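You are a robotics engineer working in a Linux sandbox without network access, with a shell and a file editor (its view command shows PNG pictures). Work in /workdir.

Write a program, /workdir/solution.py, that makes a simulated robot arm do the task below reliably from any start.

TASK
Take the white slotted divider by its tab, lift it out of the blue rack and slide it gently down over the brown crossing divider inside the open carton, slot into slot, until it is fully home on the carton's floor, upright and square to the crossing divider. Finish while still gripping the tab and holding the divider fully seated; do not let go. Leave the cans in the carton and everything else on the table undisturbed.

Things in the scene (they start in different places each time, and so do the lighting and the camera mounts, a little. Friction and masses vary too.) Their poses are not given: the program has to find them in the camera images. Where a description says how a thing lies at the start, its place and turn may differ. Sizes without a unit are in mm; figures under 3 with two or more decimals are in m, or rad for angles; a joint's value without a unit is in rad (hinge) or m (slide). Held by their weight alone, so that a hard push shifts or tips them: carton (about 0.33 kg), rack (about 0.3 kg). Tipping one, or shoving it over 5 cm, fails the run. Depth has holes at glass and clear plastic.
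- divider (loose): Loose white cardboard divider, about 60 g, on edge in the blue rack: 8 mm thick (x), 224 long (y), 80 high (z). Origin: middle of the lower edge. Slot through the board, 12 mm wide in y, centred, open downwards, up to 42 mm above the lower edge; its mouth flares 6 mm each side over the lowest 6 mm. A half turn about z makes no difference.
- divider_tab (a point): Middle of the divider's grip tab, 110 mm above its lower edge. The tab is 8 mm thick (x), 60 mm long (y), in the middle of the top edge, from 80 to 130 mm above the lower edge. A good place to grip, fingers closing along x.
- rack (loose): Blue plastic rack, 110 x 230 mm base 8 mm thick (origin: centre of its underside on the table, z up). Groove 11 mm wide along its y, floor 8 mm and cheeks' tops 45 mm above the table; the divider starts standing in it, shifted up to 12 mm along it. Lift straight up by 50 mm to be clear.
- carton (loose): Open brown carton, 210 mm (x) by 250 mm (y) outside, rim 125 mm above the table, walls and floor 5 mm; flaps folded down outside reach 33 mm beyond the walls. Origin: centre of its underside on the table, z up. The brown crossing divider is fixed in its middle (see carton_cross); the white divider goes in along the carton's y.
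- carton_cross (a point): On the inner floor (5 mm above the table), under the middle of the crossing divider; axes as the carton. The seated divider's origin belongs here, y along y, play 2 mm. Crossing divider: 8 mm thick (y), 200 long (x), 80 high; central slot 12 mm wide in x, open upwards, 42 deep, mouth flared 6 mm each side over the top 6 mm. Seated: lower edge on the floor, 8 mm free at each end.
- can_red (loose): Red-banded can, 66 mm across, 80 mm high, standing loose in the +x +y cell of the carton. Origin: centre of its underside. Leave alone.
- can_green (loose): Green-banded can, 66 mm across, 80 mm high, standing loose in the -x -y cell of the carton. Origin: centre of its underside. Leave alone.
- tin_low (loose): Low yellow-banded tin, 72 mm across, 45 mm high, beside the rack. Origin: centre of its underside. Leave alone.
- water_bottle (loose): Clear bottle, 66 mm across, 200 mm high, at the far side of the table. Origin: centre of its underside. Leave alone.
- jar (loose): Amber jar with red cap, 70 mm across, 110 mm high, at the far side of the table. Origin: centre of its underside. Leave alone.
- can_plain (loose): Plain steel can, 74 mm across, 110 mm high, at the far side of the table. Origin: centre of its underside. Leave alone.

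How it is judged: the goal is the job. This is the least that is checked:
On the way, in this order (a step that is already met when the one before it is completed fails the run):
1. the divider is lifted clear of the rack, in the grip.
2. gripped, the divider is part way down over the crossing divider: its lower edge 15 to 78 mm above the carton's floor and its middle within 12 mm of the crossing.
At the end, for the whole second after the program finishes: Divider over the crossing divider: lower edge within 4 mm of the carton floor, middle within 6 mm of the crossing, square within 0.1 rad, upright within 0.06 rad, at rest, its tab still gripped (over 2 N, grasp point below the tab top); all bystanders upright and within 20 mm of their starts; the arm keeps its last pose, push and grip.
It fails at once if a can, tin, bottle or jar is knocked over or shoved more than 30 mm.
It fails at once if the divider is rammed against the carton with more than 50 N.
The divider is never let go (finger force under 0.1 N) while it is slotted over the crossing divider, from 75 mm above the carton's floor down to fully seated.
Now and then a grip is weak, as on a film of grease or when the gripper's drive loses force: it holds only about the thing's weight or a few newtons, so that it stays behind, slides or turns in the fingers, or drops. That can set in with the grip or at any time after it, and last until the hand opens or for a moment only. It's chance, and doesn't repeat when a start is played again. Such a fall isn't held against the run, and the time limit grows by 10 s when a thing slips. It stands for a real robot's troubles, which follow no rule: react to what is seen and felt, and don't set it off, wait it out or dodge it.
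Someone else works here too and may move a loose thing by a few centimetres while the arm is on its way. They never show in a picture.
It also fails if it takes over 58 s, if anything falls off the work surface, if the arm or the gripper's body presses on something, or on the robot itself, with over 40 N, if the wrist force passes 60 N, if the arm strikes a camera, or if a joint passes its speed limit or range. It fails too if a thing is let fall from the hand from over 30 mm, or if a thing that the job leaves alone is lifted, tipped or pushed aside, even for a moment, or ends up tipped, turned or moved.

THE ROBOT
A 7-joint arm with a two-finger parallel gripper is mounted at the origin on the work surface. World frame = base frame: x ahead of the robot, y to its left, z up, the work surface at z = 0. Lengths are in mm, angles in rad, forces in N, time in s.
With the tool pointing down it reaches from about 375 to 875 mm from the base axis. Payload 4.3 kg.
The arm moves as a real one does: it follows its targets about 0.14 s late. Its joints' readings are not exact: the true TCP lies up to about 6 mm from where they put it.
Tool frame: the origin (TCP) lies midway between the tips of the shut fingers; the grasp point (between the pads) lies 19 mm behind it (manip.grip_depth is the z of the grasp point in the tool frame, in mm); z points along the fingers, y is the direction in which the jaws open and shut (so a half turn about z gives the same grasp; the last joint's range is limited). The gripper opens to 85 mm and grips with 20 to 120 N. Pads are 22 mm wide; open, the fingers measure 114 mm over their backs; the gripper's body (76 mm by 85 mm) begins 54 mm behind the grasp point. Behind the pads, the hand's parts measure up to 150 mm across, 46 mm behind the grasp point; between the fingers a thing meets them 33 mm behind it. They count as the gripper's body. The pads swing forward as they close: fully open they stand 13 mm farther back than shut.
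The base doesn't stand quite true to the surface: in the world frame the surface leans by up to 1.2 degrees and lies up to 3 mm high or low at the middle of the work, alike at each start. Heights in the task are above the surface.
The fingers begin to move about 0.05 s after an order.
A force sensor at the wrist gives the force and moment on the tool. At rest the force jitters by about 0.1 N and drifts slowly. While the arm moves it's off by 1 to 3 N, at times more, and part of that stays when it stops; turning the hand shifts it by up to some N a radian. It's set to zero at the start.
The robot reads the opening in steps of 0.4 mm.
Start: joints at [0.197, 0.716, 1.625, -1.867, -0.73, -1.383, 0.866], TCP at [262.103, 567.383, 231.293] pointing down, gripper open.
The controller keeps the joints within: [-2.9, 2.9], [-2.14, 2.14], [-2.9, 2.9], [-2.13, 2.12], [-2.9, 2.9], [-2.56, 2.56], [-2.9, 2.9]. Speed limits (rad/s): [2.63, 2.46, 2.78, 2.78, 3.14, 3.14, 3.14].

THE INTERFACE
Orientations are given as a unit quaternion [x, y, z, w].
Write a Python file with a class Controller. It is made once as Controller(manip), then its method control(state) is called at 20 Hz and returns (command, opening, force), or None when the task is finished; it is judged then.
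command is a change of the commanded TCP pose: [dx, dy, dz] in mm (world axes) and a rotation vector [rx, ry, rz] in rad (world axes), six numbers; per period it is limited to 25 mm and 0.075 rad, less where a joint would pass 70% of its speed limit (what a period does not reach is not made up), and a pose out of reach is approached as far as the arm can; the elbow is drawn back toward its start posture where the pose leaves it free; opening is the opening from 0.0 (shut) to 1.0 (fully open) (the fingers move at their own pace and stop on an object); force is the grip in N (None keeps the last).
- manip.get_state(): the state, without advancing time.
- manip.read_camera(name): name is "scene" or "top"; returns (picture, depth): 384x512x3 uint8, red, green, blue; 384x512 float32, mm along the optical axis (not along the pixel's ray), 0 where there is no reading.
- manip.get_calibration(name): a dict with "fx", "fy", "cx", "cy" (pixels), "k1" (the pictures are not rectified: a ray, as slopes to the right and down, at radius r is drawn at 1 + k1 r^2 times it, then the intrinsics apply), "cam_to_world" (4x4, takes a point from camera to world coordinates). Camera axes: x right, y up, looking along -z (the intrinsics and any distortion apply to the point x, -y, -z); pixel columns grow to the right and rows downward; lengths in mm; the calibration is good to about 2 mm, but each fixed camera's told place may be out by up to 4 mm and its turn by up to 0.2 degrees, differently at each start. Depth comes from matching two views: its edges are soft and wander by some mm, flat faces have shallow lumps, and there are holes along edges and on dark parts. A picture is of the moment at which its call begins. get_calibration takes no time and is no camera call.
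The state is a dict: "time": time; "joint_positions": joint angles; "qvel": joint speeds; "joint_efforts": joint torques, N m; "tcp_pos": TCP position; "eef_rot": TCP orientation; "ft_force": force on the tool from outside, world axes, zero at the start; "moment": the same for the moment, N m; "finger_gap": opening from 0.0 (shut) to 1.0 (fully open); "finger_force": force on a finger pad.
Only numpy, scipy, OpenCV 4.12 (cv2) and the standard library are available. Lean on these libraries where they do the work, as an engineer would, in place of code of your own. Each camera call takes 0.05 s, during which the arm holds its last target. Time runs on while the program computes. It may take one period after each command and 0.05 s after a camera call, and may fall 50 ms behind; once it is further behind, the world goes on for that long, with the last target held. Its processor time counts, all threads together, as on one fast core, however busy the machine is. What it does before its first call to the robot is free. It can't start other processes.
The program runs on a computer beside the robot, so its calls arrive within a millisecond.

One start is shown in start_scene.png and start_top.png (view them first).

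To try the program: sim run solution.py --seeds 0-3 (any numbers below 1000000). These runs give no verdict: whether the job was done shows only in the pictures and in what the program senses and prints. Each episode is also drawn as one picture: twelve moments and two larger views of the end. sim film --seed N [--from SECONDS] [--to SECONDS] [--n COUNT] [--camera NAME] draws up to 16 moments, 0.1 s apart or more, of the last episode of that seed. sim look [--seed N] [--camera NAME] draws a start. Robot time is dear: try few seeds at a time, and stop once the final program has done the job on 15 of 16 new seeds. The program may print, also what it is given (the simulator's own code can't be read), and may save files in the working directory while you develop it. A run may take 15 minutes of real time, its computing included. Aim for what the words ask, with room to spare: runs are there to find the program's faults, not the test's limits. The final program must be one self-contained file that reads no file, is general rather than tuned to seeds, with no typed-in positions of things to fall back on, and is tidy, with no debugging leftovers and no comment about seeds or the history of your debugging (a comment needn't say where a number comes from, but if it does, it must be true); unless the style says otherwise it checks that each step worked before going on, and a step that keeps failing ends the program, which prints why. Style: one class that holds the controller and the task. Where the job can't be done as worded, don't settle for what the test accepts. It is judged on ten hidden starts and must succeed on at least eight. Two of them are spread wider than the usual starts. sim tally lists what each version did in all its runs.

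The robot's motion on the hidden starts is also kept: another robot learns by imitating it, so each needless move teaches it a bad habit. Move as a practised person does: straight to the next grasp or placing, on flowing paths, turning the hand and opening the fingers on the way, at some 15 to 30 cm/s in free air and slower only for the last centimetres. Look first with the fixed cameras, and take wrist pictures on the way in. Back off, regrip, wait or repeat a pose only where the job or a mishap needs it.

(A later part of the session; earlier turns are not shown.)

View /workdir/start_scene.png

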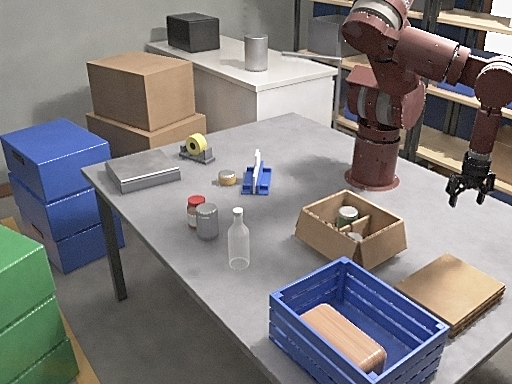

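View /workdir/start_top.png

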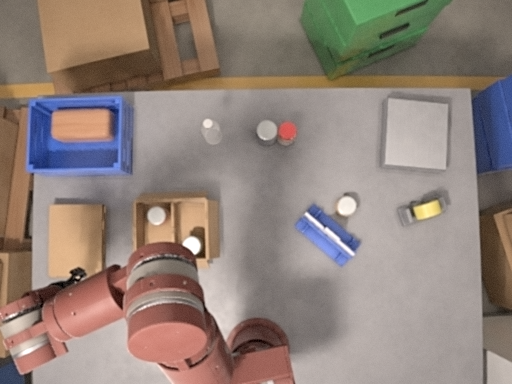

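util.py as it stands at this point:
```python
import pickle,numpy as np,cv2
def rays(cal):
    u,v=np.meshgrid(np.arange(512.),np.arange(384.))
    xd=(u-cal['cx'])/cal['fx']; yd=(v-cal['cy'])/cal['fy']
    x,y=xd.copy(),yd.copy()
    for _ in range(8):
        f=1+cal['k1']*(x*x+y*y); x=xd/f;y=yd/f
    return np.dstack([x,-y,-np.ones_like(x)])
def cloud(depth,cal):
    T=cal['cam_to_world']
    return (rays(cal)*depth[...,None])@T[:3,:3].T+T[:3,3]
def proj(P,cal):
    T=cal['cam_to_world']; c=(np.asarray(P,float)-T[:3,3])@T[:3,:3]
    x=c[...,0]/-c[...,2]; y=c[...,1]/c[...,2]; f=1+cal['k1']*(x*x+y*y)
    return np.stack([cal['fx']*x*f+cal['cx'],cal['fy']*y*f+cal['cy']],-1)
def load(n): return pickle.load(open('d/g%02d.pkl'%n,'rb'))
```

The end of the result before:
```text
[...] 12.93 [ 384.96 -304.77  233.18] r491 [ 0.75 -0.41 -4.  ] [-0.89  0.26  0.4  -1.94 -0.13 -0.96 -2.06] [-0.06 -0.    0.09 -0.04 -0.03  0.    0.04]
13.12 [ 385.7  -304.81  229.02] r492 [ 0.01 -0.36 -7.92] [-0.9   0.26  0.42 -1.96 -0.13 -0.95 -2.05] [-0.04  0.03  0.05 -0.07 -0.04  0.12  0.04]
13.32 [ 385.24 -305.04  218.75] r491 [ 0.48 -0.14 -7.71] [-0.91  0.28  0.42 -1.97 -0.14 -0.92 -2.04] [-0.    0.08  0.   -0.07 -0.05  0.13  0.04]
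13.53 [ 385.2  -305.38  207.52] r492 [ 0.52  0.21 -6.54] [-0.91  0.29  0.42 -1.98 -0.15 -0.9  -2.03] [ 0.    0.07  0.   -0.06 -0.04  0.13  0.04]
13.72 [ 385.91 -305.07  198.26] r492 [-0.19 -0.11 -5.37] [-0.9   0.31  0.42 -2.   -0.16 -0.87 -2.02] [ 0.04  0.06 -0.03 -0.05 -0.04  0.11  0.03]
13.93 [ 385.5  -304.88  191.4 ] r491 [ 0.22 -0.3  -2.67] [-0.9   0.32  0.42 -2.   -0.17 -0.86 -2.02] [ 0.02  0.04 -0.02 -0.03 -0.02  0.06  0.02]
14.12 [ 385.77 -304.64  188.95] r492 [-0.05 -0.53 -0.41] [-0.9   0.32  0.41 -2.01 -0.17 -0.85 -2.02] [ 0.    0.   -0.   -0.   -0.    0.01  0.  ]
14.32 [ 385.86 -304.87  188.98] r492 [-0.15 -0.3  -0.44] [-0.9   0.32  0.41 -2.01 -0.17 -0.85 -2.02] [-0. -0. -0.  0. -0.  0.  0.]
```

```bash
cd /workdir; cat > solution.py <<'E'
"""Lift the white divider out of its rack and slide it down over the carton's crossing divider.

Depth finds things roughly; model edges fitted to the colour pictures place them finely.  One
Kalman filter holds the carton, the divider, the table and the errors of both cameras, so that
the held divider is steered relative to the carton.  The wrist sensor guides the last part.
Lengths are in mm.  A pose is (position, rotation matrix); a twist is (shift, rotation vector).
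"""
import cv2
import numpy as np
from scipy.linalg import block_diag
from scipy.spatial.transform import Rotation

cv2.setNumThreads(1)

PERIOD, ARM_LAG = 0.05, 0.14
CAMERAS = ("top", "scene")

# Heights above the table, and of the grasp point above the divider's lower edge.
RACK_FLOOR, CARTON_FLOOR, CROSS_TOP, RIM = 8.0, 5.0, 85.0, 125.0
GRIP_HEIGHT, TAB_TOP = 110.0, 130.0

OPEN, GRIP_FORCE = 0.55, 80.0
TOOL_DOWN = np.array([[0.0, 1, 0], [1, 0, 0], [0, 0, -1]])  # tool axes in the divider's frame
SENSOR_LEVER = 0.30                                         # m, wrist sensor to the slots
SPEED, BRAKING, ACCELERATION = 270.0, 450.0, 700.0

# Parts of the filter's state.
PART = {"top": slice(0, 6), "scene": slice(6, 12), "table": slice(12, 15),
        "carton": slice(15, 21), "divider": slice(21, 27)}

CELL = 5.0                              # raster of the rough search
OFFSETS = np.arange(-10, 10.01, 0.25)   # pixels searched across an edge
EDGE_BLOOM = 0.3                        # pixels by which a thin bright face looks too wide


class Controller:
    def __init__(self, manip):
        self.manip = manip
        self.models = {"carton": self.carton_model(), "divider": self.divider_model()}
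        self.templates = {name: self.make_templates(name) for name in self.models}
        self.camera = {name: self.make_camera(manip.get_calibration(name)) for name in CAMERAS}
        self.pose = {}
        self.held = False
        self.opening = OPEN
        self.state = None
        self.task = self.run()

    def control(self, state):
        self.sense(state)
        step = next(self.task, None)
        return None if step is None else (step, self.opening, GRIP_FORCE)

    # ------------------------------------------------------------------ the task

    def run(self):
        self.start_motion()
        problem = self.survey()
        if not problem:
            for step in (self.reach, self.grip, self.lift, self.carry, self.insert):
                problem = yield from step()
                if problem:
                    break
        print(f"Stopped: {problem}." if problem else "The divider is seated and held.")

    def survey(self):
        """Find the table, the carton, the divider and anything tall, with both cameras."""
        views = [self.take(name) for name in CAMERAS]
        self.table = np.mean([self.fit_table(view) for view in views], axis=0) * [0.3, 1, 1]
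        camera = [2.5] * 3 + [0.002] * 3
        self.cov = np.diag(np.square(camera * 2 + [2.0, 0.0025, 0.0025] + [0.0] * 12))
        points = [self.points(view) for view in views]
        x, y, height = points[0][:, :3].T
        away = np.hypot(x - self.tcp[0], y - self.tcp[1]) > 150
        self.tall = points[0][(height > RIM + 15) & (height < 260) & (np.hypot(x, y) > 300) & away]
        for name, floor in (("carton", 0.0), ("divider", RACK_FLOOR)):
            self.stand(name, *self.find(name, np.vstack(points)), floor)
            if not sum(self.track(name, view) for view in views):
                return f"the {name} is not to be seen"
        # Of each thing's two like headings, take the one that faces away from the robot.
        return None

    def reach(self):
        """Sweep to the tab, watching it on the way, and come down astride it."""
        self.opening = OPEN
        checked = False
        for _ in self.ticks(12):
            p, R = self.pose["divider"]
            goal = self.hand_pose(p + R[:, 2] * (GRIP_HEIGHT + self.manip.grip_depth),
                                  self.upright(self.heading(R)))
            gap, off = self.remaining(goal)
            if not checked or off > 10 or self.turn_left(goal) > 0.1:
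                goal[2] += 55 + min(55, 0.5 * gap)
            elif np.linalg.norm(goal[:3] - self.tcp) < 2:
                return None
            if self.tcp[2] > p[2] + TAB_TOP:
                if gap < 25 and not checked:
                    checked = self.watch(0.1, "divider") == "scene"
                else:
                    self.watch(0.45, "divider", "carton")
            yield self.steer(goal, climb=130)
        return "the hand does not get to the tab"

    def grip(self):
        """Close gently on the tab."""
        goal = self.target.copy()
        for _ in self.ticks(2):
            self.opening = max(0.0, self.opening - (0.08 if self.opening > 0.3 else 0.03))
            if self.opening == 0 and self.state["finger_force"] > 5 and self.pinching():
                self.attach()
                return None
            yield self.steer(goal)
        return "the fingers closed on nothing"

    def lift(self):
        """Draw the divider straight up until it is well clear of the rack."""
        goal = self.target + [0, 0, 150, 0, 0, 0]
        for _ in self.ticks(4):
            if not self.pinching():
                return "the divider slipped out"
            if self.height() > 60:
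                return None
            if self.height() > 14:
                self.watch(0.3, "divider", camera="scene")
            yield self.steer(goal, climb=60 + 4 * self.height())
        return "the divider does not come out of the rack"

    def carry(self):
        """Bring the divider over the crossing and line it up there by sight."""
        seen = set()
        clear = self.clear_height()
        for _ in self.ticks(12):
            if not self.pinching():
                return "the divider slipped out"
            gap, off = self.remaining(self.placing(RIM))
            goal = self.placing(RIM + 12 + min(1.0, gap / 80) * (clear - RIM - 12))
            if len(seen) == 2 and off < 3 and self.turn_left(goal) < 0.02:
                return None
            if gap < 25:
                seen.add(self.watch(0.1, "carton", "divider"))
                seen.discard(None)
            else:
                self.watch(0.3, "carton", "divider")
            low = np.clip((self.height() - 60) / (clear - 90), 0, 1)
            yield self.steer(goal, speed=SPEED * low ** 2, climb=220)
        return "the divider cannot be lined up over the carton"

    def insert(self):
        """Slide the divider down, giving way sideways to any contact, and seat it."""
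        force0, moment0 = self.state["ft_force"], self.state["moment"]
        calm = []
        shift = np.zeros(2)
        for _ in self.ticks(15):
            if not self.pinching():
                return "the divider slipped out"
            height = self.height()
            if height > CROSS_TOP + 6:
                calm.append(np.r_[self.state["ft_force"], self.state["moment"]])
                force0, moment0 = np.split(np.median(calm, axis=0), 2)
                self.watch(0.2, "carton", "divider")
            push = self.state["ft_force"][2] - force0[2]
            mx, my, _ = self.state["moment"] - moment0
            side = np.array([-my, mx]) / SENSOR_LEVER
            rub = np.linalg.norm(side)
            if push > 3.5 and height < CARTON_FLOOR + 6:
                return (yield from self.seat(force0[2]))
            if rub > 0.5:
                shift += side / rub * min(8.0, 5 * (rub - 0.5)) * PERIOD
            goal = self.placing(CARTON_FLOOR - 12)
            goal[:2] += shift
            rate = np.interp(height, [CARTON_FLOOR + 7, 25, CROSS_TOP + 8, RIM], [8, 35, 35, 70])
            if push > 3.5:
                self.halt()
                rate = 0.0
            yield self.steer(goal, climb=rate / max(1.0, rub / 0.5))
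        return "the divider does not go down"

    def seat(self, force0):
        """Settle on a light, steady push against the floor."""
        self.halt()
        goal = self.target.copy()
        steady = 0
        for _ in self.ticks(4):
            push = self.state["ft_force"][2] - force0
            steady = steady + 1 if 1.5 < push < 8 else 0
            if steady >= 8:
                return None
            goal[2] += np.clip(0.015 * (push - 4), -0.08, 0.15)
            yield self.steer(goal)
        return "the divider does not come to rest on the floor"

    def pinching(self):
        return 0.04 < self.state["finger_gap"] < 0.15

    def height(self):
        """Height of the divider's lower edge above the table."""
        p = self.pose["divider"][0]
        return p[2] - self.table_z(p)

    def placing(self, height):
        """Hand pose that holds the divider square over the crossing at this height."""
        (p, R), (carton, carton_R) = self.pose["divider"], self.pose["carton"]
        goal_R = self.upright(self.heading(carton_R))
        turn = goal_R @ R.T
        return self.hand_pose(carton + goal_R[:, 2] * height + turn @ (self.tcp - p),
                              turn @ self.hand_R)

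    def clear_height(self):
        """Carrying height that clears the rim and whatever tall thing is near the way."""
        ends = [self.pose[name] for name in ("divider", "carton")]
        ends = [(np.hypot(*p[:2]), np.arctan2(p[1], p[0]), self.heading(R)) for p, R in ends]
        top = RIM
        for radius, angle, heading in np.linspace(*ends, 20):
            middle = radius * np.array([np.cos(angle), np.sin(angle)])
            local = (self.tall[:, :2] - middle) @ self.spin(heading)[:2, :2]
            top = self.tall[(abs(local) < [50, 135]).all(1), 2].max(initial=top)
        return top + 30

    # ------------------------------------------------------------------ motion
    # A hand pose is (x, y, z, tilt about x, tilt about y, heading of the jaws' axis).

    def start_motion(self):
        self.target = self.hand_pose(self.tcp, self.hand_R)
        self.sent = self.target.copy()
        self.velocity = np.zeros(6)
        self.history = [(self.now - 1, self.sent.copy())]
        self.steered_at = None

    def ticks(self, seconds):
        end = self.now + seconds
        while self.now < end:
            yield

    def remaining(self, goal):
        """Level distance to the goal, from the target and from the hand itself."""
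        return (np.linalg.norm(goal[:2] - self.target[:2]), np.linalg.norm(goal[:2] - self.tcp[:2]))

    def turn_left(self, goal):
        return np.linalg.norm(goal[3:] - self.hand_pose(self.tcp, self.hand_R)[3:])

    def halt(self):
        """Stop going down at once: take the target back to the hand's height."""
        self.target[2] = max(self.target[2], self.tcp[2] - 0.2)
        self.velocity[2] = 0.0

    def steer(self, goal, speed=SPEED, climb=SPEED):
        """One period of smooth motion toward a hand pose; returns the command."""
        dt = PERIOD if self.steered_at is None else np.clip(self.now - self.steered_at, PERIOD, 0.1)
        self.steered_at = self.now
        self.recover_lost_motion()

        def approach(error, limit, braking):
            size, soft = np.linalg.norm(error) + 1e-9, braking / 7
            return error / size * min(limit, np.sqrt(2 * braking * size + soft ** 2) - soft)

        # Go round the base rather than past it, where the elbow would run into its stop.
        here, there = complex(*self.target[:2]), complex(*goal[:2])
        level = here * np.log(there / here)
        error = goal - self.target
        wanted = np.r_[approach(np.array([level.real, level.imag]), speed, BRAKING),
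                       approach(error[2:3], climb, BRAKING),
                       approach(error[3:], 0.7 * speed / SPEED, 1.5)]
        for part, limit in ((slice(0, 2), ACCELERATION), (slice(2, 3), ACCELERATION),
                            (slice(3, 6), 2.5)):
            self.velocity[part] += self.capped(wanted[part] - self.velocity[part], limit * dt)
        self.target += self.velocity * dt

        # Time spent on a picture is made up over the next periods, not in one jump.
        step = self.target - self.sent
        usual = 1.5 * PERIOD * self.velocity
        new = self.sent + np.r_[self.capped(step[:3], np.linalg.norm(usual[:3]) + 2.0),
                                self.capped(step[3:], np.linalg.norm(usual[3:]) + 0.005)]
        turn = self.rotvec(self.hand_rotation(new) @ self.hand_rotation(self.sent).T)
        command = np.r_[new[:3] - self.sent[:3], turn]
        self.sent = new
        self.history = self.history[-12:] + [(self.now, new.copy())]
        return command

    def recover_lost_motion(self):
        """The arm drops what its joints cannot do in a period: notice that and count it in."""
        times = [t + PERIOD / 2 for t, _ in self.history]
        sent = np.array([pose for _, pose in self.history])
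        due = [np.interp(self.now - ARM_LAG + PERIOD / 2, times, axis) for axis in sent.T]
        error = self.hand_pose(self.tcp, self.hand_R) - due
        pace = np.linalg.norm(np.ptp(sent[-8:, :3], axis=0))
        slack = 1.0 if pace < 2 else 4.5 + 0.1 * pace
        lost = 0.2 * np.r_[error[:3] - self.capped(error[:3], slack),
                           error[3:] - self.capped(error[3:], slack / 200)]
        self.target += lost
        self.sent += lost
        self.history = [(t, pose + lost) for t, pose in self.history]

    def hand_pose(self, position, R):
        heading = Rotation.from_matrix(R).as_quat()
        heading = 2 * np.arctan(heading[2] / heading[3])
        return np.r_[position, self.rotvec(R @ self.spin(-heading))[:2], heading]

    def hand_rotation(self, pose):
        return self.matrix([pose[3], pose[4], 0]) @ self.spin(pose[5])

    # ------------------------------------------------------------------ estimation

    def sense(self, state):
        """Take in the robot's state; a held divider moves with the hand."""
        tcp = np.array(state["tcp_pos"])
        hand_R = Rotation.from_quat(state["eef_rot"]).as_matrix() @ TOOL_DOWN
        if self.held:
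            p, R = self.pose["divider"]
            turn = hand_R @ self.hand_R.T
            self.pose["divider"] = (tcp + turn @ (p - self.tcp), turn @ R)
            travel = abs(state["joint_positions"] - self.state["joint_positions"]).sum()
            self.loosen("divider", travel * np.diag([2.5, 2.5, 1.5] + [0.003 ** 2] * 3))
        self.state, self.now, self.tcp, self.hand_R = state, state["time"], tcp, hand_R

    def loosen(self, name, cov):
        self.cov[PART[name], PART[name]] += cov

    def table_z(self, p):
        return self.table[0] + self.table[1] * (p[..., 0] - 550) + self.table[2] * p[..., 1]

    def upright(self, heading):
        return self.matrix([self.table[2], -self.table[1], 0]) @ self.spin(heading)

    def stand(self, name, x, y, heading, floor):
        """Start a thing's estimate: upright, this high above the table, roughly here."""
        self.pose[name] = (np.array([x, y, self.table_z(np.array([x, y])) + floor]),
                           self.upright(heading))
        tie = np.eye(len(self.cov))
        tie[PART[name]] = 0
        tie[PART[name], PART["table"]][2:5] = [[1, x - 550, y], [0, 0, 1], [0, -1, 0]]
        self.cov = tie @ self.cov @ tie.T
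        lean = 0.015 if name == "divider" else 0.001
        self.loosen(name, self.spread(self.pose[name][1], [15, 15, 0.3, 0.001, lean, 0.1]))

    def attach(self):
        """The jaws have drawn the divider into their middle plane and squared it."""
        p, R = self.pose["divider"]
        across = self.hand_R[:, 0]
        pitch = self.rotvec(R @ self.hand_R.T) @ across
        self.pose["divider"] = (p + across * ((self.tcp - p) @ across),
                                self.matrix(pitch * across) @ self.hand_R)
        keep = np.eye(len(self.cov))
        keep[PART["divider"], PART["divider"]] = self.spread(self.hand_R, [0, 1, 1, 1, 0, 0])
        self.cov = keep @ self.cov @ keep.T
        self.loosen("divider", self.spread(self.hand_R, [3, 0.7, 0.5, 0.005, 0.006, 0.006]))
        self.held = True

    def watch(self, interval, *names, camera=None):
        """Every so often, look at these things with the cameras in turn; returns the one used."""
        if self.now - self.looked_at < interval - 0.01:
            return None
        view = self.take(camera or CAMERAS[self.looked_with == "top"])
        for name in names:
            self.track(name, view)
        return view["name"]

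    def track(self, name, view):
        """Correct a thing's pose from one picture; False if the picture does not show it."""
        p, R = self.pose[name]
        H = np.zeros((6, len(self.cov)))
        H[:, PART[name]] = np.eye(6)
        H[:, PART[view["name"]]] = -np.eye(6)
        H[:3, PART[view["name"]]][:, 3:] = np.cross(np.eye(3), p - view["eye"])
        self.loosen(name, self.spread(R, [0.3, 0.3, 0, 0, 0, 0.001]))
        known = H @ self.cov @ H.T

        # What may have happened unannounced: a slip in the fingers, or a push on the table.
        if name == "divider" and self.held:
            pivot = np.cross(R[:, 0], p - self.tcp) + R[:, 1] * self.manip.grip_depth
            ways = np.array([np.r_[R[:, 1], 0, 0, 0], np.r_[R[:, 2], 0, 0, 0], np.r_[pivot, R[:, 0]]])
            change = ways.T @ np.diag([2.0, 10.0, 0.1]) ** 2 @ ways
            grid = [np.arange(-6, 7, 2), np.arange(-24, 11, 2), np.arange(-0.2, 0.21, 0.02)]
            starts = [(p, R)]
        else:
            ways = np.array([np.r_[R[:, 0], 0, 0, 0], np.r_[R[:, 1], 0, 0, 0], np.r_[0, 0, 0, R[:, 2]]])
            change = ways.T @ np.diag([25.0, 25.0, 0.15]) ** 2 @ ways
            along = 22 if name == "divider" else 14
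            grid = [np.arange(-14, 15, 2), np.arange(-along, along + 1, 2), np.arange(-0.06, 0.07, 0.015)]
            starts = [(p, R)]
            x, y, heading = self.find(name, self.points(view, p), around=(p, R))
            shift, turn = np.array([x - p[0], y - p[1], 0]), heading - self.heading(R)
            if np.linalg.norm(shift) > 12 or abs(turn) > 0.06:
                starts.append((p + shift, self.spin(turn) @ R))
        trials = np.stack(np.meshgrid(*grid), -1).reshape(-1, 3) @ ways
        fits = [self.fit(name, view, start, trials, known + change) for start in starts]
        fit = max(fits, key=lambda f: f["support"])
        if fit["support"] < 2.5 or fit["share"] < 0.25:
            return False

        # Errors common to a whole fit limit what one picture can tell, most of all its range.
        sight = (p - view["eye"]) / np.linalg.norm(p - view["eye"])
        common = block_diag(0.6 ** 2 * np.eye(3) + 8.0 ** 2 * np.outer(sight, sight),
                            0.006 ** 2 * np.eye(3))
        damp = np.linalg.inv(np.eye(6) + fit["weight"] @ common)
        weight, pull, twist = damp @ fit["weight"], damp @ fit["pull"], fit["twist"]
        surprise = twist @ np.linalg.solve(np.eye(6) + weight @ known, weight @ twist)
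        self.debug(name, view, fit, surprise)
        if surprise > 14:
            if fit["support"] < 8 or fit["share"] < 0.35:
                return False
            self.loosen(name, change)
            known = known + change
        gain = self.cov @ H.T @ np.linalg.inv(np.eye(6) + weight @ known)
        self.cov -= gain @ weight @ H @ self.cov
        self.cov = (self.cov + self.cov.T) / 2
        self.correct(gain @ pull)
        return True

    def debug(self, *a):
        pass

    def correct(self, delta):
        self.table = self.table + delta[PART["table"]]
        for name, pose in self.pose.items():
            self.pose[name] = self.moved(pose, delta[PART[name]])
        for name, camera in self.camera.items():
            camera["eye"], camera["R"] = self.moved((camera["eye"], camera["R"]), delta[PART[name]])

    # ------------------------------------------------------------------ cameras

    @staticmethod
    def make_camera(calibration):
        K = np.array([[calibration["fx"], 0, calibration["cx"]],
                      [0, calibration["fy"], calibration["cy"]], [0, 0, 1]])
        pixels = np.stack(np.meshgrid(np.arange(512.0), np.arange(384.0)), -1).reshape(-1, 1, 2)
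        slopes = cv2.undistortPoints(pixels, K, np.array([calibration["k1"], 0, 0, 0]))
        to_world = np.array(calibration["cam_to_world"])
        return {"K": K, "k1": calibration["k1"], "eye": to_world[:3, 3],
                "R": to_world[:3, :3] * [1, -1, -1],
                "rays": np.dstack([slopes.reshape(384, 512, 2), np.ones((384, 512))])}

    def take(self, name):
        """A view: the camera's current model together with a fresh picture."""
        self.sense(self.manip.get_state())
        picture, depth = self.manip.read_camera(name)
        self.looked_at, self.looked_with = self.now, name
        view = self.camera[name]
        view.update(name=name, picture=picture, depth=depth)
        view["tones"] = cv2.transform(picture.astype(np.float32),  # brightness and brownness
                                      np.array([[0.3, 0.55, 0.15], [1.0, 0, -1.0]]))
        view["nearest"] = cv2.erode(np.where(depth > 0, depth, np.float32(1e4)), np.ones((5, 5)))
        return view

    @staticmethod
    def project(view, points):
        local = (points - view["eye"]) @ view["R"]
        slopes = local[..., :2] / local[..., 2:]
        slopes = slopes * (1 + view["k1"] * (slopes ** 2).sum(-1, keepdims=True))
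        return slopes * view["K"].diagonal()[:2] + view["K"][:2, 2]

    def points(self, view, near=None):
        """Rows of x, y, height above the table, hue, saturation and value."""
        window = np.s_[:, :]
        if near is not None:
            u, v = self.project(view, near + [0, 0, 60]).astype(int)
            window = np.s_[max(v - 75, 0):v + 75, max(u - 85, 0):u + 85]
        depth = view["depth"][window]
        valid = depth > 0
        xyz = (view["rays"][window][valid] * depth[valid, None]) @ view["R"].T + view["eye"]
        xyz[:, 2] -= self.table_z(xyz)
        return np.c_[xyz, cv2.cvtColor(view["picture"][window], cv2.COLOR_RGB2HSV)[valid]]

    @staticmethod
    def fit_table(view):
        """The table's height ahead of the robot and its two slopes."""
        xyz = (view["rays"] * view["depth"][..., None])[::3, ::3].reshape(-1, 3)
        xyz = xyz @ view["R"].T + view["eye"] - [550, 0, 0]
        xyz = xyz[(abs(xyz) < [350, 500, 25]).all(1)]
        for _ in range(5):
            terms = np.c_[np.ones(len(xyz)), xyz[:, :2]]
            plane = np.linalg.lstsq(terms, xyz[:, 2], rcond=None)[0]
            miss = xyz[:, 2] - terms @ plane
            xyz = xyz[abs(miss) < 2.5 * miss.std()]
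        return plane

    # ------------------------------------------------------------------ rough search by depth

    def make_templates(self, name):
        """Plan views, by heading, of the carton's rim or of the rack on bare table."""
        axis = np.arange(-170, 171, CELL)
        plan = np.stack(np.meshgrid(axis, axis, indexing="ij"), -1)
        templates = {}
        for heading in np.radians(np.arange(-90, 90, 3)):
            local = abs(plan @ self.spin(heading)[:2, :2])
            if name == "carton":
                template = np.exp(-((local - [104, 124]).max(-1) / 7) ** 2)
            else:
                template = np.interp((local - [55, 115]).max(-1), [-3, 3, 27, 33], [1, -1, -1, 0])
            templates[heading] = template.astype(np.float32)
        return templates

    def find(self, name, points, around=None):
        """Rough x, y and heading of the carton or the rack: anywhere, or around a pose."""
        height, hue, saturation = points[:, 2:5].T
        if name == "carton":
            votes = 1.0 * ((hue >= 8) & (hue <= 25) & (saturation > 60) & (abs(height - 120) < 18))
        else:
            blue = (hue >= 100) & (hue <= 125) & (saturation > 80)
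            votes = np.where(blue, 1.0 * (abs(height - 20) < 35), -1.0 * (abs(height) < 15))
        templates = self.templates[name]
        if around is None:
            middle, half = np.array([550.0, 0.0]), np.array([90, 130])
        else:
            middle, half = around[0][:2], np.array([48, 48])
            templates = {h: t for h, t in templates.items() if abs(h - self.heading(around[1])) < 0.4}
        cells = np.round((points[:, :2] - middle) / CELL).astype(int) + half
        use = (votes != 0) & ((cells >= 0) & (cells <= 2 * half)).all(1)
        plan = np.zeros(2 * half + 1, np.float32)
        np.add.at(plan, tuple(cells[use].T), votes[use])
        plan = plan.clip(-1, 1)
        found = []
        for heading, template in templates.items():
            _, score, _, cell = cv2.minMaxLoc(cv2.matchTemplate(plan, template, cv2.TM_CCORR))
            found.append((score, *(middle + (np.add(cell[::-1], len(template) // 2) - half) * CELL),
                          heading))
        return max(found)[1:]

    # ------------------------------------------------------------------ fine fit to edges
    # An edge is (from, to, direction into the face, whether that face is a bright top face).
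    # A box, used to tell which edges are hidden, is (middle, half sizes, rotation).

    def divider_model(self):
        edges = []
        for s in (-1, 1):
            for x in (-4, 4):
                edges += [((x, 30 * s, 80), (x, 112 * s, 80), (-x, 0, 0), True),
                          ((x, 112 * s, 0), (x, 112 * s, 80), (0, -s, 0), False),
                          ((x, 30 * s, 80), (x, 30 * s, 130), (0, -s, 0), False),
                          ((x, 12 * s, 0), (x, 112 * s, 0), (0, 0, 1), False)]
            edges += [((4 * s, -30, 130), (4 * s, 30, 130), (-s, 0, 0), True),
                      ((-4, 112 * s, 80), (4, 112 * s, 80), (0, -s, 0), True),
                      ((-4, 30 * s, 130), (4, 30 * s, 130), (0, -s, 0), True)]
        boxes = [((0, 0, 40), (4, 112, 40), np.eye(3)), ((0, 0, 104), (4, 30, 26), np.eye(3))]
        return self.make_model(edges, boxes)

    def carton_model(self):
        edges, boxes = [], []
        reach, hem = 33.5, 36.0  # a flap's lower edge: beyond the wall, and above the table
        for side, (a, b) in enumerate([(105, 125), (125, 105)] * 2):
            R = self.spin(side * np.pi / 2)
            wall = [((a - 5, 5 - b, RIM), (a - 5, b - 5, RIM), (1, 0, 0), True),
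                    ((a + 2.5, -b, RIM), (a + 2.5, b, RIM), (-1, 0, 0), True),
                    ((a + reach, 2 - b, hem), (a + reach, b - 2, hem), (-1, 0, 3), False)]
            wall += [((a + 2, s * (b - 2), RIM), (a + reach - 1, s * (b - 2), hem), (0, -s, 0), False)
                     for s in (-1, 1)]
            edges += [(R @ start, R @ end, R @ inward, top) for start, end, inward, top in wall]
            boxes += [(R @ [a - 2.5, 0, RIM / 2], (2.5, b, RIM / 2), R),
                      (R @ [a + reach / 2 - 1, 0, (RIM + hem) / 2],
                       (1, b - 2, np.hypot(reach, RIM - hem) / 2),
                       R @ self.matrix([0, -np.arctan2(reach, RIM - hem), 0]))]
        edges += [((12 * s, y, CROSS_TOP), (100 * s, y, CROSS_TOP), (0, -y, 0), True)
                  for s in (-1, 1) for y in (-4, 4)]
        boxes.append(((0, 0, 45), (100, 4, 40), np.eye(3)))
        return self.make_model(edges, boxes)

    @staticmethod
    def make_model(edges, boxes):
        """Cut the edges into short pieces of six sample points each."""
        pieces = []
        for start, end, inward, top in edges:
            along = np.subtract(end, start)
            length = np.linalg.norm(along)
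            count = max(1, round((length - 6) / 24))
            for shares in np.linspace(3 / length, 1 - 3 / length, 6 * count).reshape(count, 6):
                pieces.append((start + np.outer(shares, along), inward, top))
        samples, inward, top = map(np.array, zip(*pieces))
        return {"samples": samples, "inward": inward, "top": top, "boxes": boxes}

    def hidden(self, points, eye, poses):
        """Which points the carton, the divider, the rack's cheeks or the hand hide from the eye."""
        hand = [((0, 0, 25), (35, 13, 25), np.eye(3)), ((0, 0, 130), (55, 40, 75), np.eye(3))]
        groups = [(pose, self.models[name]["boxes"]) for name, pose in poses.items()]
        groups.append(((self.tcp, self.hand_R), hand))
        if "divider" in poses and not self.held:
            groups.append((poses["divider"], [((0, 0, 14), (12, 120, 23), np.eye(3))]))
        middle, half, axes = map(np.array, zip(*[(p + R @ c, h, R @ B)
                                                 for (p, R), boxes in groups for c, h, B in boxes]))
        local = (points - middle[:, None]) @ axes
        ray = (eye - points) @ axes + 1e-9
        half = half[:, None] - 0.3
        a, b = (-half - local) / ray, (half - local) / ray
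        enter, leave = np.minimum(a, b).max(2), np.maximum(a, b).min(2)
        return ((enter < leave) & (leave > 0)).any(0)

    def edge_profiles(self, name, view, pose):
        """For each visible piece: contrast by offset, pixels of offset per twist, and its worth."""
        model, (p, R) = self.models[name], pose
        samples = model["samples"] @ R.T + p
        pixels = self.project(view, samples)
        tangent = pixels[:, -1] - pixels[:, 0]
        length = np.linalg.norm(tangent, axis=1)
        u, v = np.clip(pixels.round().astype(int), 0, [511, 383]).T
        in_front = view["nearest"][v, u].T < (samples - view["eye"]) @ view["R"][:, 2] - 130
        use = ((length > 1.5) | model["top"]) & ~in_front.any(1)
        use &= ~self.hidden(samples.mean(1), view["eye"], {**self.pose, name: pose})
        if not use.any():
            return np.zeros((0, len(OFFSETS))), np.zeros((0, 6)), np.zeros(0)
        middle, top = samples[use].mean(1), model["top"][use, None]
        normal = tangent[use, ::-1] * [-1, 1] / length[use, None]
        flow = self.project(view, middle[:, None] + np.eye(3)) - self.project(view, middle)[:, None]
        slope = (flow * normal[:, None]).sum(2)
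        sign = np.sign((slope * (model["inward"][use] @ R.T)).sum(1, keepdims=True))
        slope, normal = slope * sign, normal * sign
        across = (OFFSETS - EDGE_BLOOM * top)[:, None, :, None] * normal[:, None, None]
        spots = (pixels[use, :, None] + across).astype(np.float32).reshape(-1, len(OFFSETS), 2)
        tones = cv2.remap(view["tones"], spots, None, cv2.INTER_CUBIC)
        tones = tones.reshape(len(middle), -1, len(OFFSETS), 2).mean(1)
        rise = np.pad(tones[:, 4:] - tones[:, :-4], ((0, 0), (2, 2), (0, 0)))
        contrast = np.where(top, rise[..., 0].clip(0), np.linalg.norm(rise, axis=2))
        return contrast, np.c_[slope, np.cross(middle - p, slope)], np.sqrt((length[use] / 6).clip(0.5, 1))

    def fit(self, name, view, start, trials, prior):
        """Fit a thing's edges: take the best trial twist, then refine by robust least squares."""
        p, R = self.pose[name]
        stiffness = np.linalg.inv(prior + np.diag([1.0] * 3 + [0.003 ** 2] * 3))
        contrast, J, worth = self.edge_profiles(name, view, start)
        index = ((trials @ J.T - OFFSETS[0]) * 4 + 0.5).astype(int).clip(0, len(OFFSETS) - 1)
        score = (np.tanh(contrast / 30) * worth[:, None])[np.arange(len(J)), index].sum(1)
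        score -= 0.5 * ((trials @ stiffness) * trials).sum(1)
        pose = self.moved(start, trials[score.argmax()])
        for _ in range(2):
            contrast, J, worth = self.edge_profiles(name, view, pose)
            before, at, after = contrast[:, :-2], contrast[:, 1:-1], contrast[:, 2:]
            strength = np.tanh(at / 30) * ((at > before) & (at >= after) & (at > 5))
            peaks = OFFSETS[1:-1] + (0.125 * (after - before)
                                     / np.maximum(2 * at - before - after, 1e-6)).clip(-1, 1)
            base = np.r_[pose[0] - p, self.rotvec(pose[1] @ R.T)]
            twist = base
            for _ in range(4):
                match = strength * np.exp(-0.5 * ((peaks - (J @ (twist - base))[:, None]) / 0.7) ** 2)
                best = np.arange(len(J)), match.argmax(1)
                support = match[best] * worth
                weighted = J.T * support / 0.4 ** 2
                weight, pull = weighted @ J, weighted @ (peaks[best] + J @ base)
                twist = np.linalg.solve(weight + stiffness, pull)
            pose = self.moved((p, R), twist)
        return {"twist": twist, "weight": weight, "pull": pull, "support": support.sum(),
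                "share": support.sum() / max(worth.sum(), 1.0)}

    # ------------------------------------------------------------------ geometry

    @staticmethod
    def matrix(rotvec):
        return cv2.Rodrigues(np.array(rotvec, float))[0]

    @staticmethod
    def rotvec(R):
        return Rotation.from_matrix(R).as_rotvec()

    def spin(self, angle):
        return self.matrix([0, 0, angle])

    @staticmethod
    def heading(R):
        return np.arctan2(R[1, 0], R[0, 0])

    def moved(self, pose, twist):
        return pose[0] + twist[:3], self.matrix(twist[3:]) @ pose[1]

    @staticmethod
    def spread(R, sigmas):
        """Covariance of a twist with these deviations along and about the axes of R."""
        axes = block_diag(R, R)
        return axes @ np.diag(np.square(sigmas)) @ axes.T

    @staticmethod
    def capped(vector, limit):
        return vector * min(1.0, limit / (np.linalg.norm(vector) + 1e-12))
E
cat > dev.py <<'E'
import sys,os,pickle,time,numpy as np
sys.path.insert(0,'/workdir')
import solution
from solution import *
np.set_printoptions(suppress=True,linewidth=200,precision=1)
Base=solution.Controller
class Controller(Base):
    def __init__(s,m):
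        s.L=[];s.F=[];s.T=[];s.phase='';s.cal={c:m.get_calibration(c) for c in CAMERAS}
        for n in('reach','grip','lift','carry','insert','seat','put_back','search','back_off','stand_up'):
            if hasattr(s,n): setattr(s,n,s.wrap(n,getattr(s,n)))
        super().__init__(m)
    def wrap(s,n,f):
        def g(*a,**k):
            s.phase=n; t=s.now; r=yield from f(*a,**k)
            (p,R),(c,C)=s.pose['divider'],s.pose['carton']
            print('%s %.2f-%.2f'%(n,t,s.now),r,'rel',(p-c)@C,'mrad',s.rotvec(C.T@R)*1e3,'inhand',(p-s.tcp)@s.hand_R,'ff%.0f'%s.state['finger_force'])
            return r
        return g
    def take(s,n):
        v=super().take(n); s.F.append(dict(name=n,st=s.state,im=v['picture'],dp=v['depth'],phase=s.phase,held=s.held)); return v
    def debug(s,name,view,fit,sur): s.dbg=(fit,sur)
    def track(s,name,view,*a,**k):
        s.dbg=None;t=time.process_time(); r=super().track(name,view,*a,**k)
        s.T.append(dict(t=s.now,f=len(s.F)-1,name=name,cam=view['name'],ok=r,dbg=s.dbg,pose=dict(s.pose),eye=view['eye'],R=view['R'],cpu=time.process_time()-t,sd=np.sqrt(s.cov.diagonal())))
        if s.dbg and s.dbg[1]>14: print('  surprise %.2f'%s.now,name,view['name'],r,'%.0f sup %.1f share %.2f'%(s.dbg[1],s.dbg[0]['support'],s.dbg[0]['share']),s.dbg[0]['twist']*[1,1,1,1e3,1e3,1e3])
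        return r
    def control(s,st):
        c=super().control(st)
        c=s.inject(st,c)
        s.L.append(dict(st=st,c=c,phase=s.phase,target=s.target.copy(),pose=dict(s.pose),h=s.height() if 'divider' in s.pose else 0))
        if c is None:
            ins=[l for l in s.L if l['phase']=='insert']
            if ins:
                m=np.array([l['st']['moment'] for l in ins]); m=np.linalg.norm((m-np.median(m[:10],0))[:,:2],axis=1)/.3
                hh=np.array([l['h'] for l in ins]); print('rub max %.1f N, at heights'%m[hh>10].max(initial=0),hh[m>.6][::3], 'end Fz %.1f'%(st['ft_force'][2]-ins[5]['st']['ft_force'][2]))
            tag='%d_%d'%tuple(abs(s.cal['top']['cam_to_world'][:2,3]*10)); print('log',tag)
            pickle.dump(dict(L=s.L,F=s.F,T=s.T,cal=s.cal),open('/workdir/d/log_%s.pkl'%tag,'wb'))
        return c
    def inject(s,st,c): return c
E
cat > off.py <<'E'
from util import *
import dev,time,numpy as np
class M:
    grip_depth=-18.7
    def __init__(s,d): s.d=d
    def get_calibration(s,c): return s.d[c+'_cal']
    def get_state(s): return s.d['st']
    def read_camera(s,c): return s.d[c][0]
for n in range(12):
    d=load(n); c=dev.Controller(M(d)); c.sense(d['st']); t=time.time(); r=c.survey()
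    print(n,r,'%.2f'%(time.time()-t),[(p,round(float(c.heading(R)),3)) for p,R in c.pose.values()],c.table*[1,1e3,1e3],c.clear_height())
    print('    ',[(t['cam'],round(t['dbg'][0]['support']),float(round(t['dbg'][0]['share'],2)),float(round(t['dbg'][1],1)),round(t['cpu']*1e3)) for t in c.T if t['dbg']])
E
python3 off.py
```

```text
0 None 0.27 [(array([481.6, 297.1,   4.2]), -0.335), (array([ 480. , -148.4,    7.9]), 0.043)] [ 0.9 -5.6  9.8] 288.41668785861634
     [('top', 54, 0.53, 0.4, 82), ('scene', 69, 0.66, 2.4, 93), ('top', 17, 0.9, 0.3, 65), ('scene', 21, 0.77, 0.7, 65)]
1 None 0.24 [(array([ 560. , -216.5,   -4.6]), 0.316), (array([584. , 300.2,   8.5]), -0.28)] [-2.4 -3.4 10.1] 155.0
     [('top', 61, 0.47, 0.3, 109), ('scene', 70, 0.76, 1.7, 82), ('top', 17, 0.82, 0.1, 77), ('scene', 22, 0.8, 1.5, 80)]
2 None 0.25 [(array([ 388. , -302.4,   -0.5]), 0.059), (array([474.3, 170. ,   9.2]), -0.202)] [ 0.1 -4.8  4.5] 155.0
     [('top', 56, 0.43, 0.1, 83), ('scene', 53, 0.55, 1.9, 94), ('top', 17, 0.91, 0.1, 77), ('scene', 23, 0.81, 0.0, 73)]
3 None 0.24 [(array([ 528. , -225.9,   -1.9]), -0.147), (array([598.6, 197.3,   7.7]), -0.594)] [-0.9 -5.   4.6] 155.0
     [('top', 64, 0.49, 0.2, 96), ('scene', 71, 0.76, 2.7, 81), ('top', 17, 0.9, 0.1, 76), ('scene', 23, 0.89, 1.8, 65)]
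4 None 0.24 [(array([500.7, 142.4,   2. ]), -0.293), (array([ 571.3, -289.2,    6.5]), -0.322)] [ 0.7 -6.   6.9] 155.0
     [('top', 58, 0.47, 0.2, 94), ('scene', 71, 0.67, 1.9, 81), ('top', 12, 0.63, 0.7, 64), ('scene', 20, 0.83, 0.4, 64)]
5 None 0.24 [(array([477.3, 207.1,   0.5]), -0.282), (array([ 508.4, -195.8,    5.3]), -0.31)] [-1.3 -2.9  7.8] 155.0
     [('top', 56, 0.57, 0.3, 90), ('scene', 81, 0.76, 3.6, 98), ('top', 17, 0.92, 0.1, 65), ('scene', 20, 0.83, 0.5, 64)]
6 None 0.24 [(array([565.6, 169.6,  -0.2]), -0.082), (array([ 492.5, -310.7,    5.8]), -0.153)] [-0.9 -2.8  4.8] 155.0
     [('top', 55, 0.42, 0.2, 95), ('scene', 75, 0.68, 1.8, 82), ('top', 15, 0.76, 0.6, 77), ('scene', 21, 0.84, 0.5, 65)]
7 None 0.23 [(array([452.9, 260. ,   1.3]), 0.2), (array([ 581.6, -113. ,    6.9]), -0.193)] [-0.4 -3.3  5.3] 253.2390062164269
     [('top', 41, 0.43, 0.3, 91), ('scene', 74, 0.73, 1.0, 81), ('top', 16, 0.83, 0.2, 77), ('scene', 21, 0.84, 0.1, 87)]
8 None 0.22 [(array([ 440.2, -282.5,   -1.7]), 0.197), (array([521. , 285.3,  10.7]), 0.225)] [ 0.2 -4.5  8.2] 155.0
     [('top', 62, 0.47, 0.1, 94), ('scene', 69, 0.71, 2.6, 113), ('top', 16, 0.83, 0.2, 63), ('scene', 23, 0.77, 0.8, 62)]
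9 None 0.22 [(array([ 509.1, -131.4,   -0.9]), -0.19), (array([599.1, 241. ,   9.1]), 0.453)] [-0.2 -4.4  6.7] 155.0
     [('top', 67, 0.51, 0.4, 82), ('scene', 54, 0.56, 1.1, 80), ('top', 17, 0.92, 0.2, 62), ('scene', 25, 0.84, 0.8, 92)]
10 None 0.21 [(array([528. , 184.1,  -0.1]), -0.245), (array([ 565.5, -264.2,    4.2]), -0.054)] [-1.7 -2.6  8.2] 155.0
     [('top', 55, 0.43, 0.2, 93), ('scene', 75, 0.69, 1.1, 79), ('top', 16, 0.84, 0.5, 65), ('scene', 22, 0.85, 0.7, 65)]
11 None 0.23 [(array([515.5, 168.6,   1. ]), -0.328), (array([ 398.5, -156.4,    8. ]), -0.36)] [-0.3 -8.2  6.3] 155.0
     [('top', 64, 0.5, 0.4, 108), ('scene', 87, 0.81, 1.1, 95), ('top', 17, 0.88, 0.1, 76), ('scene', 19, 0.85, 0.3, 79)]
```

```bash
cd /workdir; export OMP_NUM_THREADS=1 OPENBLAS_NUM_THREADS=1; python3 -m cProfile -s tottime off.py | grep -v '^[0-9]* None' | sed -n '1,2p;13,45p'
```

```text
     [('top', 54, 0.53, 0.4, 22), ('scene', 69, 0.66, 2.4, 22), ('top', 17, 0.9, 0.3, 17), ('scene', 21, 0.77, 0.7, 17)]
     [('top', 61, 0.47, 0.3, 24), ('scene', 70, 0.76, 1.7, 22), ('top', 17, 0.82, 0.1, 17), ('scene', 22, 0.8, 1.5, 21)]
         695546 function calls (680822 primitive calls) in 3.883 seconds

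   Ordered by: internal time

   ncalls  tottime  percall  cumtime  percall filename:lineno(function)
     2165    1.046    0.000    1.046    0.000 {matchTemplate}
     5753    0.412    0.000    0.412    0.000 {method 'reduce' of 'numpy.ufunc' objects}
       72    0.324    0.005    1.647    0.023 solution.py:491(find)
       24    0.303    0.013    0.303    0.013 {undistortPoints}
       72    0.275    0.004    0.402    0.006 solution.py:450(points)
      601    0.098    0.000    0.116    0.000 _index_tricks_impl.py:344(__getitem__)
      159    0.093    0.001    0.302    0.002 solution.py:584(edge_profiles)
      159    0.082    0.001    0.082    0.001 {remap}
       72    0.066    0.001    0.066    0.001 {method 'at' of 'numpy.ufunc' objects}
       24    0.065    0.003    0.065    0.003 shape_base.py:220(vstack)
       53    0.060    0.001    0.418    0.008 solution.py:611(fit)
       24    0.051    0.002    0.051    0.002 _shape_base_impl.py:676(dstack)
       24    0.050    0.002    0.081    0.003 solution.py:462(fit_table)
      390    0.050    0.000    0.050    0.000 {method 'round' of 'numpy.ndarray' objects}
       24    0.049    0.002    0.312    0.013 solution.py:477(make_templates)
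       12    0.045    0.004    2.736    0.228 solution.py:65(survey)
    64/61    0.033    0.001    0.036    0.001 {built-in method _imp.create_dynamic}
      363    0.032    0.000    0.032    0.000 {built-in method marshal.loads}
       12    0.024    0.002    0.024    0.002 {built-in method _pickle.load}
      159    0.021    0.000    0.038    0.000 solution.py:568(hidden)
     4443    0.020    0.000    0.020    0.000 {method 'astype' of 'numpy.ndarray' objects}
     6765    0.020    0.000    0.020    0.000 {built-in method numpy.array}
     5400    0.017    0.000    0.017    0.000 {built-in method builtins.abs}
       24    0.016    0.001    0.016    0.001 {transform}
     2156    0.015    0.000    0.015    0.000 {Rodrigues}
       96    0.014    0.000    0.014    0.000 shape_base.py:380(stack)
       96    0.014    0.000    0.014    0.000 solution.py:317(table_z)
      708    0.012    0.000    0.014    0.000 _methods.py:98(_clip)
```

```bash
cd /workdir; export OMP_NUM_THREADS=1 OPENBLAS_NUM_THREADS=1
python3 - <<'E'
s=open('solution.py').read()
s=s.replace("        valid = depth > 0\n","        valid = (depth > 0) & (depth < view[\"nearest\"][window] + 100)  # not the arm's soft outline\n")
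s=s.replace("        # Of each thing's two like headings, take the one that faces away from the robot.\n","")
open('solution.py','w').write(s)
E
python3 off.py | grep -v "^  " | awk '{print $NF}' | xargs; sim run dev.py --seeds 0-2
```

```text
155.0 155.0 155.0 155.0 155.0 155.0 155.0 253.2390062164269 155.0 155.0 155.0 155.0
seed 0: ran (21.15 s, 0.3 s of it while the program computed)
  peaks (forces smoothed over 0.04 s; joint_speed as a share of its limit): {'wrist_N': 54.21, 'joint_speed': 0.41}
  printed:
    reach 0.12-6.10 None rel [ 146.2 -421.3    8.1] mrad [  0.3  -3.9 382.3] inhand [ -1.6   1.1 -90.7] ff0
    grip 6.10-6.65 None rel [ 146.3 -421.3    8.1] mrad [  0.1  -2.7 382. ] inhand [ -0.    0.8 -90.9] ff78
    lift 6.65-7.35 None rel [ 129.3 -424.6   72.6] mrad [ -1.1  17.1 383. ] inhand [ -3.3   0.6 -90.7] ff79
    carry 7.35-11.65 None rel [  1.    2.8 138.5] mrad [-0.1  1.   0.2] inhand [ -2.   -5.6 -91.3] ff79
    seat 15.85-19.85 the divider does not come to rest on the floor rel [-0.   0.4  3.9] mrad [ 0.8 -0.7  0.2] inhand [ -2.4  -5.6 -91.2] ff80
    insert 11.65-19.85 the divider does not come to rest on the floor rel [-0.   0.4  3.9] mrad [ 0.8 -0.7  0.2] inhand [ -2.4  -5.6 -91.2] ff80
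    Stopped: the divider does not come to rest on the floor.
    rub max 0.2 N, at heights [4.] end Fz 10.0
    log 4477_249
seed 1: ran (17.82 s, 0.32 s of it while the program computed)
  peaks (forces smoothed over 0.04 s; joint_speed as a share of its limit): {'wrist_N': 43.05, 'joint_speed': 0.38}
  printed:
    reach 0.11-4.47 None rel [183.4 484.4   7.5] mrad [  -1.3   -1.5 -594.7] inhand [ -1.6   0.5 -90.5] ff0
    grip 4.47-5.02 None rel [184.  484.    7.5] mrad [  -1.    -0.5 -595.6] inhand [ -0.    0.6 -90.7] ff78
    lift 5.02-5.72 None rel [182.1 486.7  76.7] mrad [  -1.4    3.7 -597.4] inhand [ -0.9  -0.  -91. ] ff78
    carry 5.72-8.57 None rel [  1.2  -1.3 139. ] mrad [0.8 0.6 0.5] inhand [  1.9   1.6 -93.1] ff78
    seat 12.67-16.52 None rel [-0.5  0.5  2.9] mrad [-0.4 -0.2  0.7] inhand [  2.    1.9 -93.3] ff79
    insert 8.57-16.52 None rel [-0.5  0.5  2.9] mrad [-0.4 -0.2  0.7] inhand [  2.    1.9 -93.3] ff79
    The divider is seated and held.
    rub max 0.1 N, at heights [] end Fz 6.3
    log 4328_153
seed 2: ran (20.12 s, 0.32 s of it while the program computed)
  peaks (forces smoothed over 0.04 s; joint_speed as a share of its limit): {'wrist_N': 38.46, 'joint_speed': 0.45}
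  printed:
    reach 0.12-6.17 None rel [ 142.  -377.6    8.2] mrad [ -0.2   5.1 -29.5] inhand [ -2.    0.7 -90.1] ff0
    grip 6.17-6.72 None rel [ 143.4 -377.7    8.2] mrad [ -0.3  -2.7 -30.4] inhand [ -0.    0.4 -90.5] ff78
    lift 6.72-7.42 None rel [ 129.6 -377.7   71.7] mrad [ -4.5  16.4 -25.9] inhand [ -1.2   0.2 -90.3] ff78
    carry 7.42-10.97 None rel [  1.    2.8 139.6] mrad [ 0.5 -0.2  1.2] inhand [ -0.1  -4.8 -90.8] ff78
    seat 14.82-18.82 the divider does not come to rest on the floor rel [0.5 1.  4.8] mrad [ 1.2 -0.9 -0.5] inhand [ -0.7  -5.  -90.5] ff80
    insert 10.97-18.82 the divider does not come to rest on the floor rel [0.5 1.  4.8] mrad [ 1.2 -0.9 -0.5] inhand [ -0.7  -5.  -90.5] ff80
    Stopped: the divider does not come to rest on the floor.
    rub max 0.1 N, at heights [] end Fz 0.0
    log 4424_25
seed 0 drawn, picture: /workdir/pics/film_19_0.png
seed 1 drawn, picture: /workdir/pics/film_19_1.png
seed 2 drawn, picture: /workdir/pics/film_19_2.png
3 run
```

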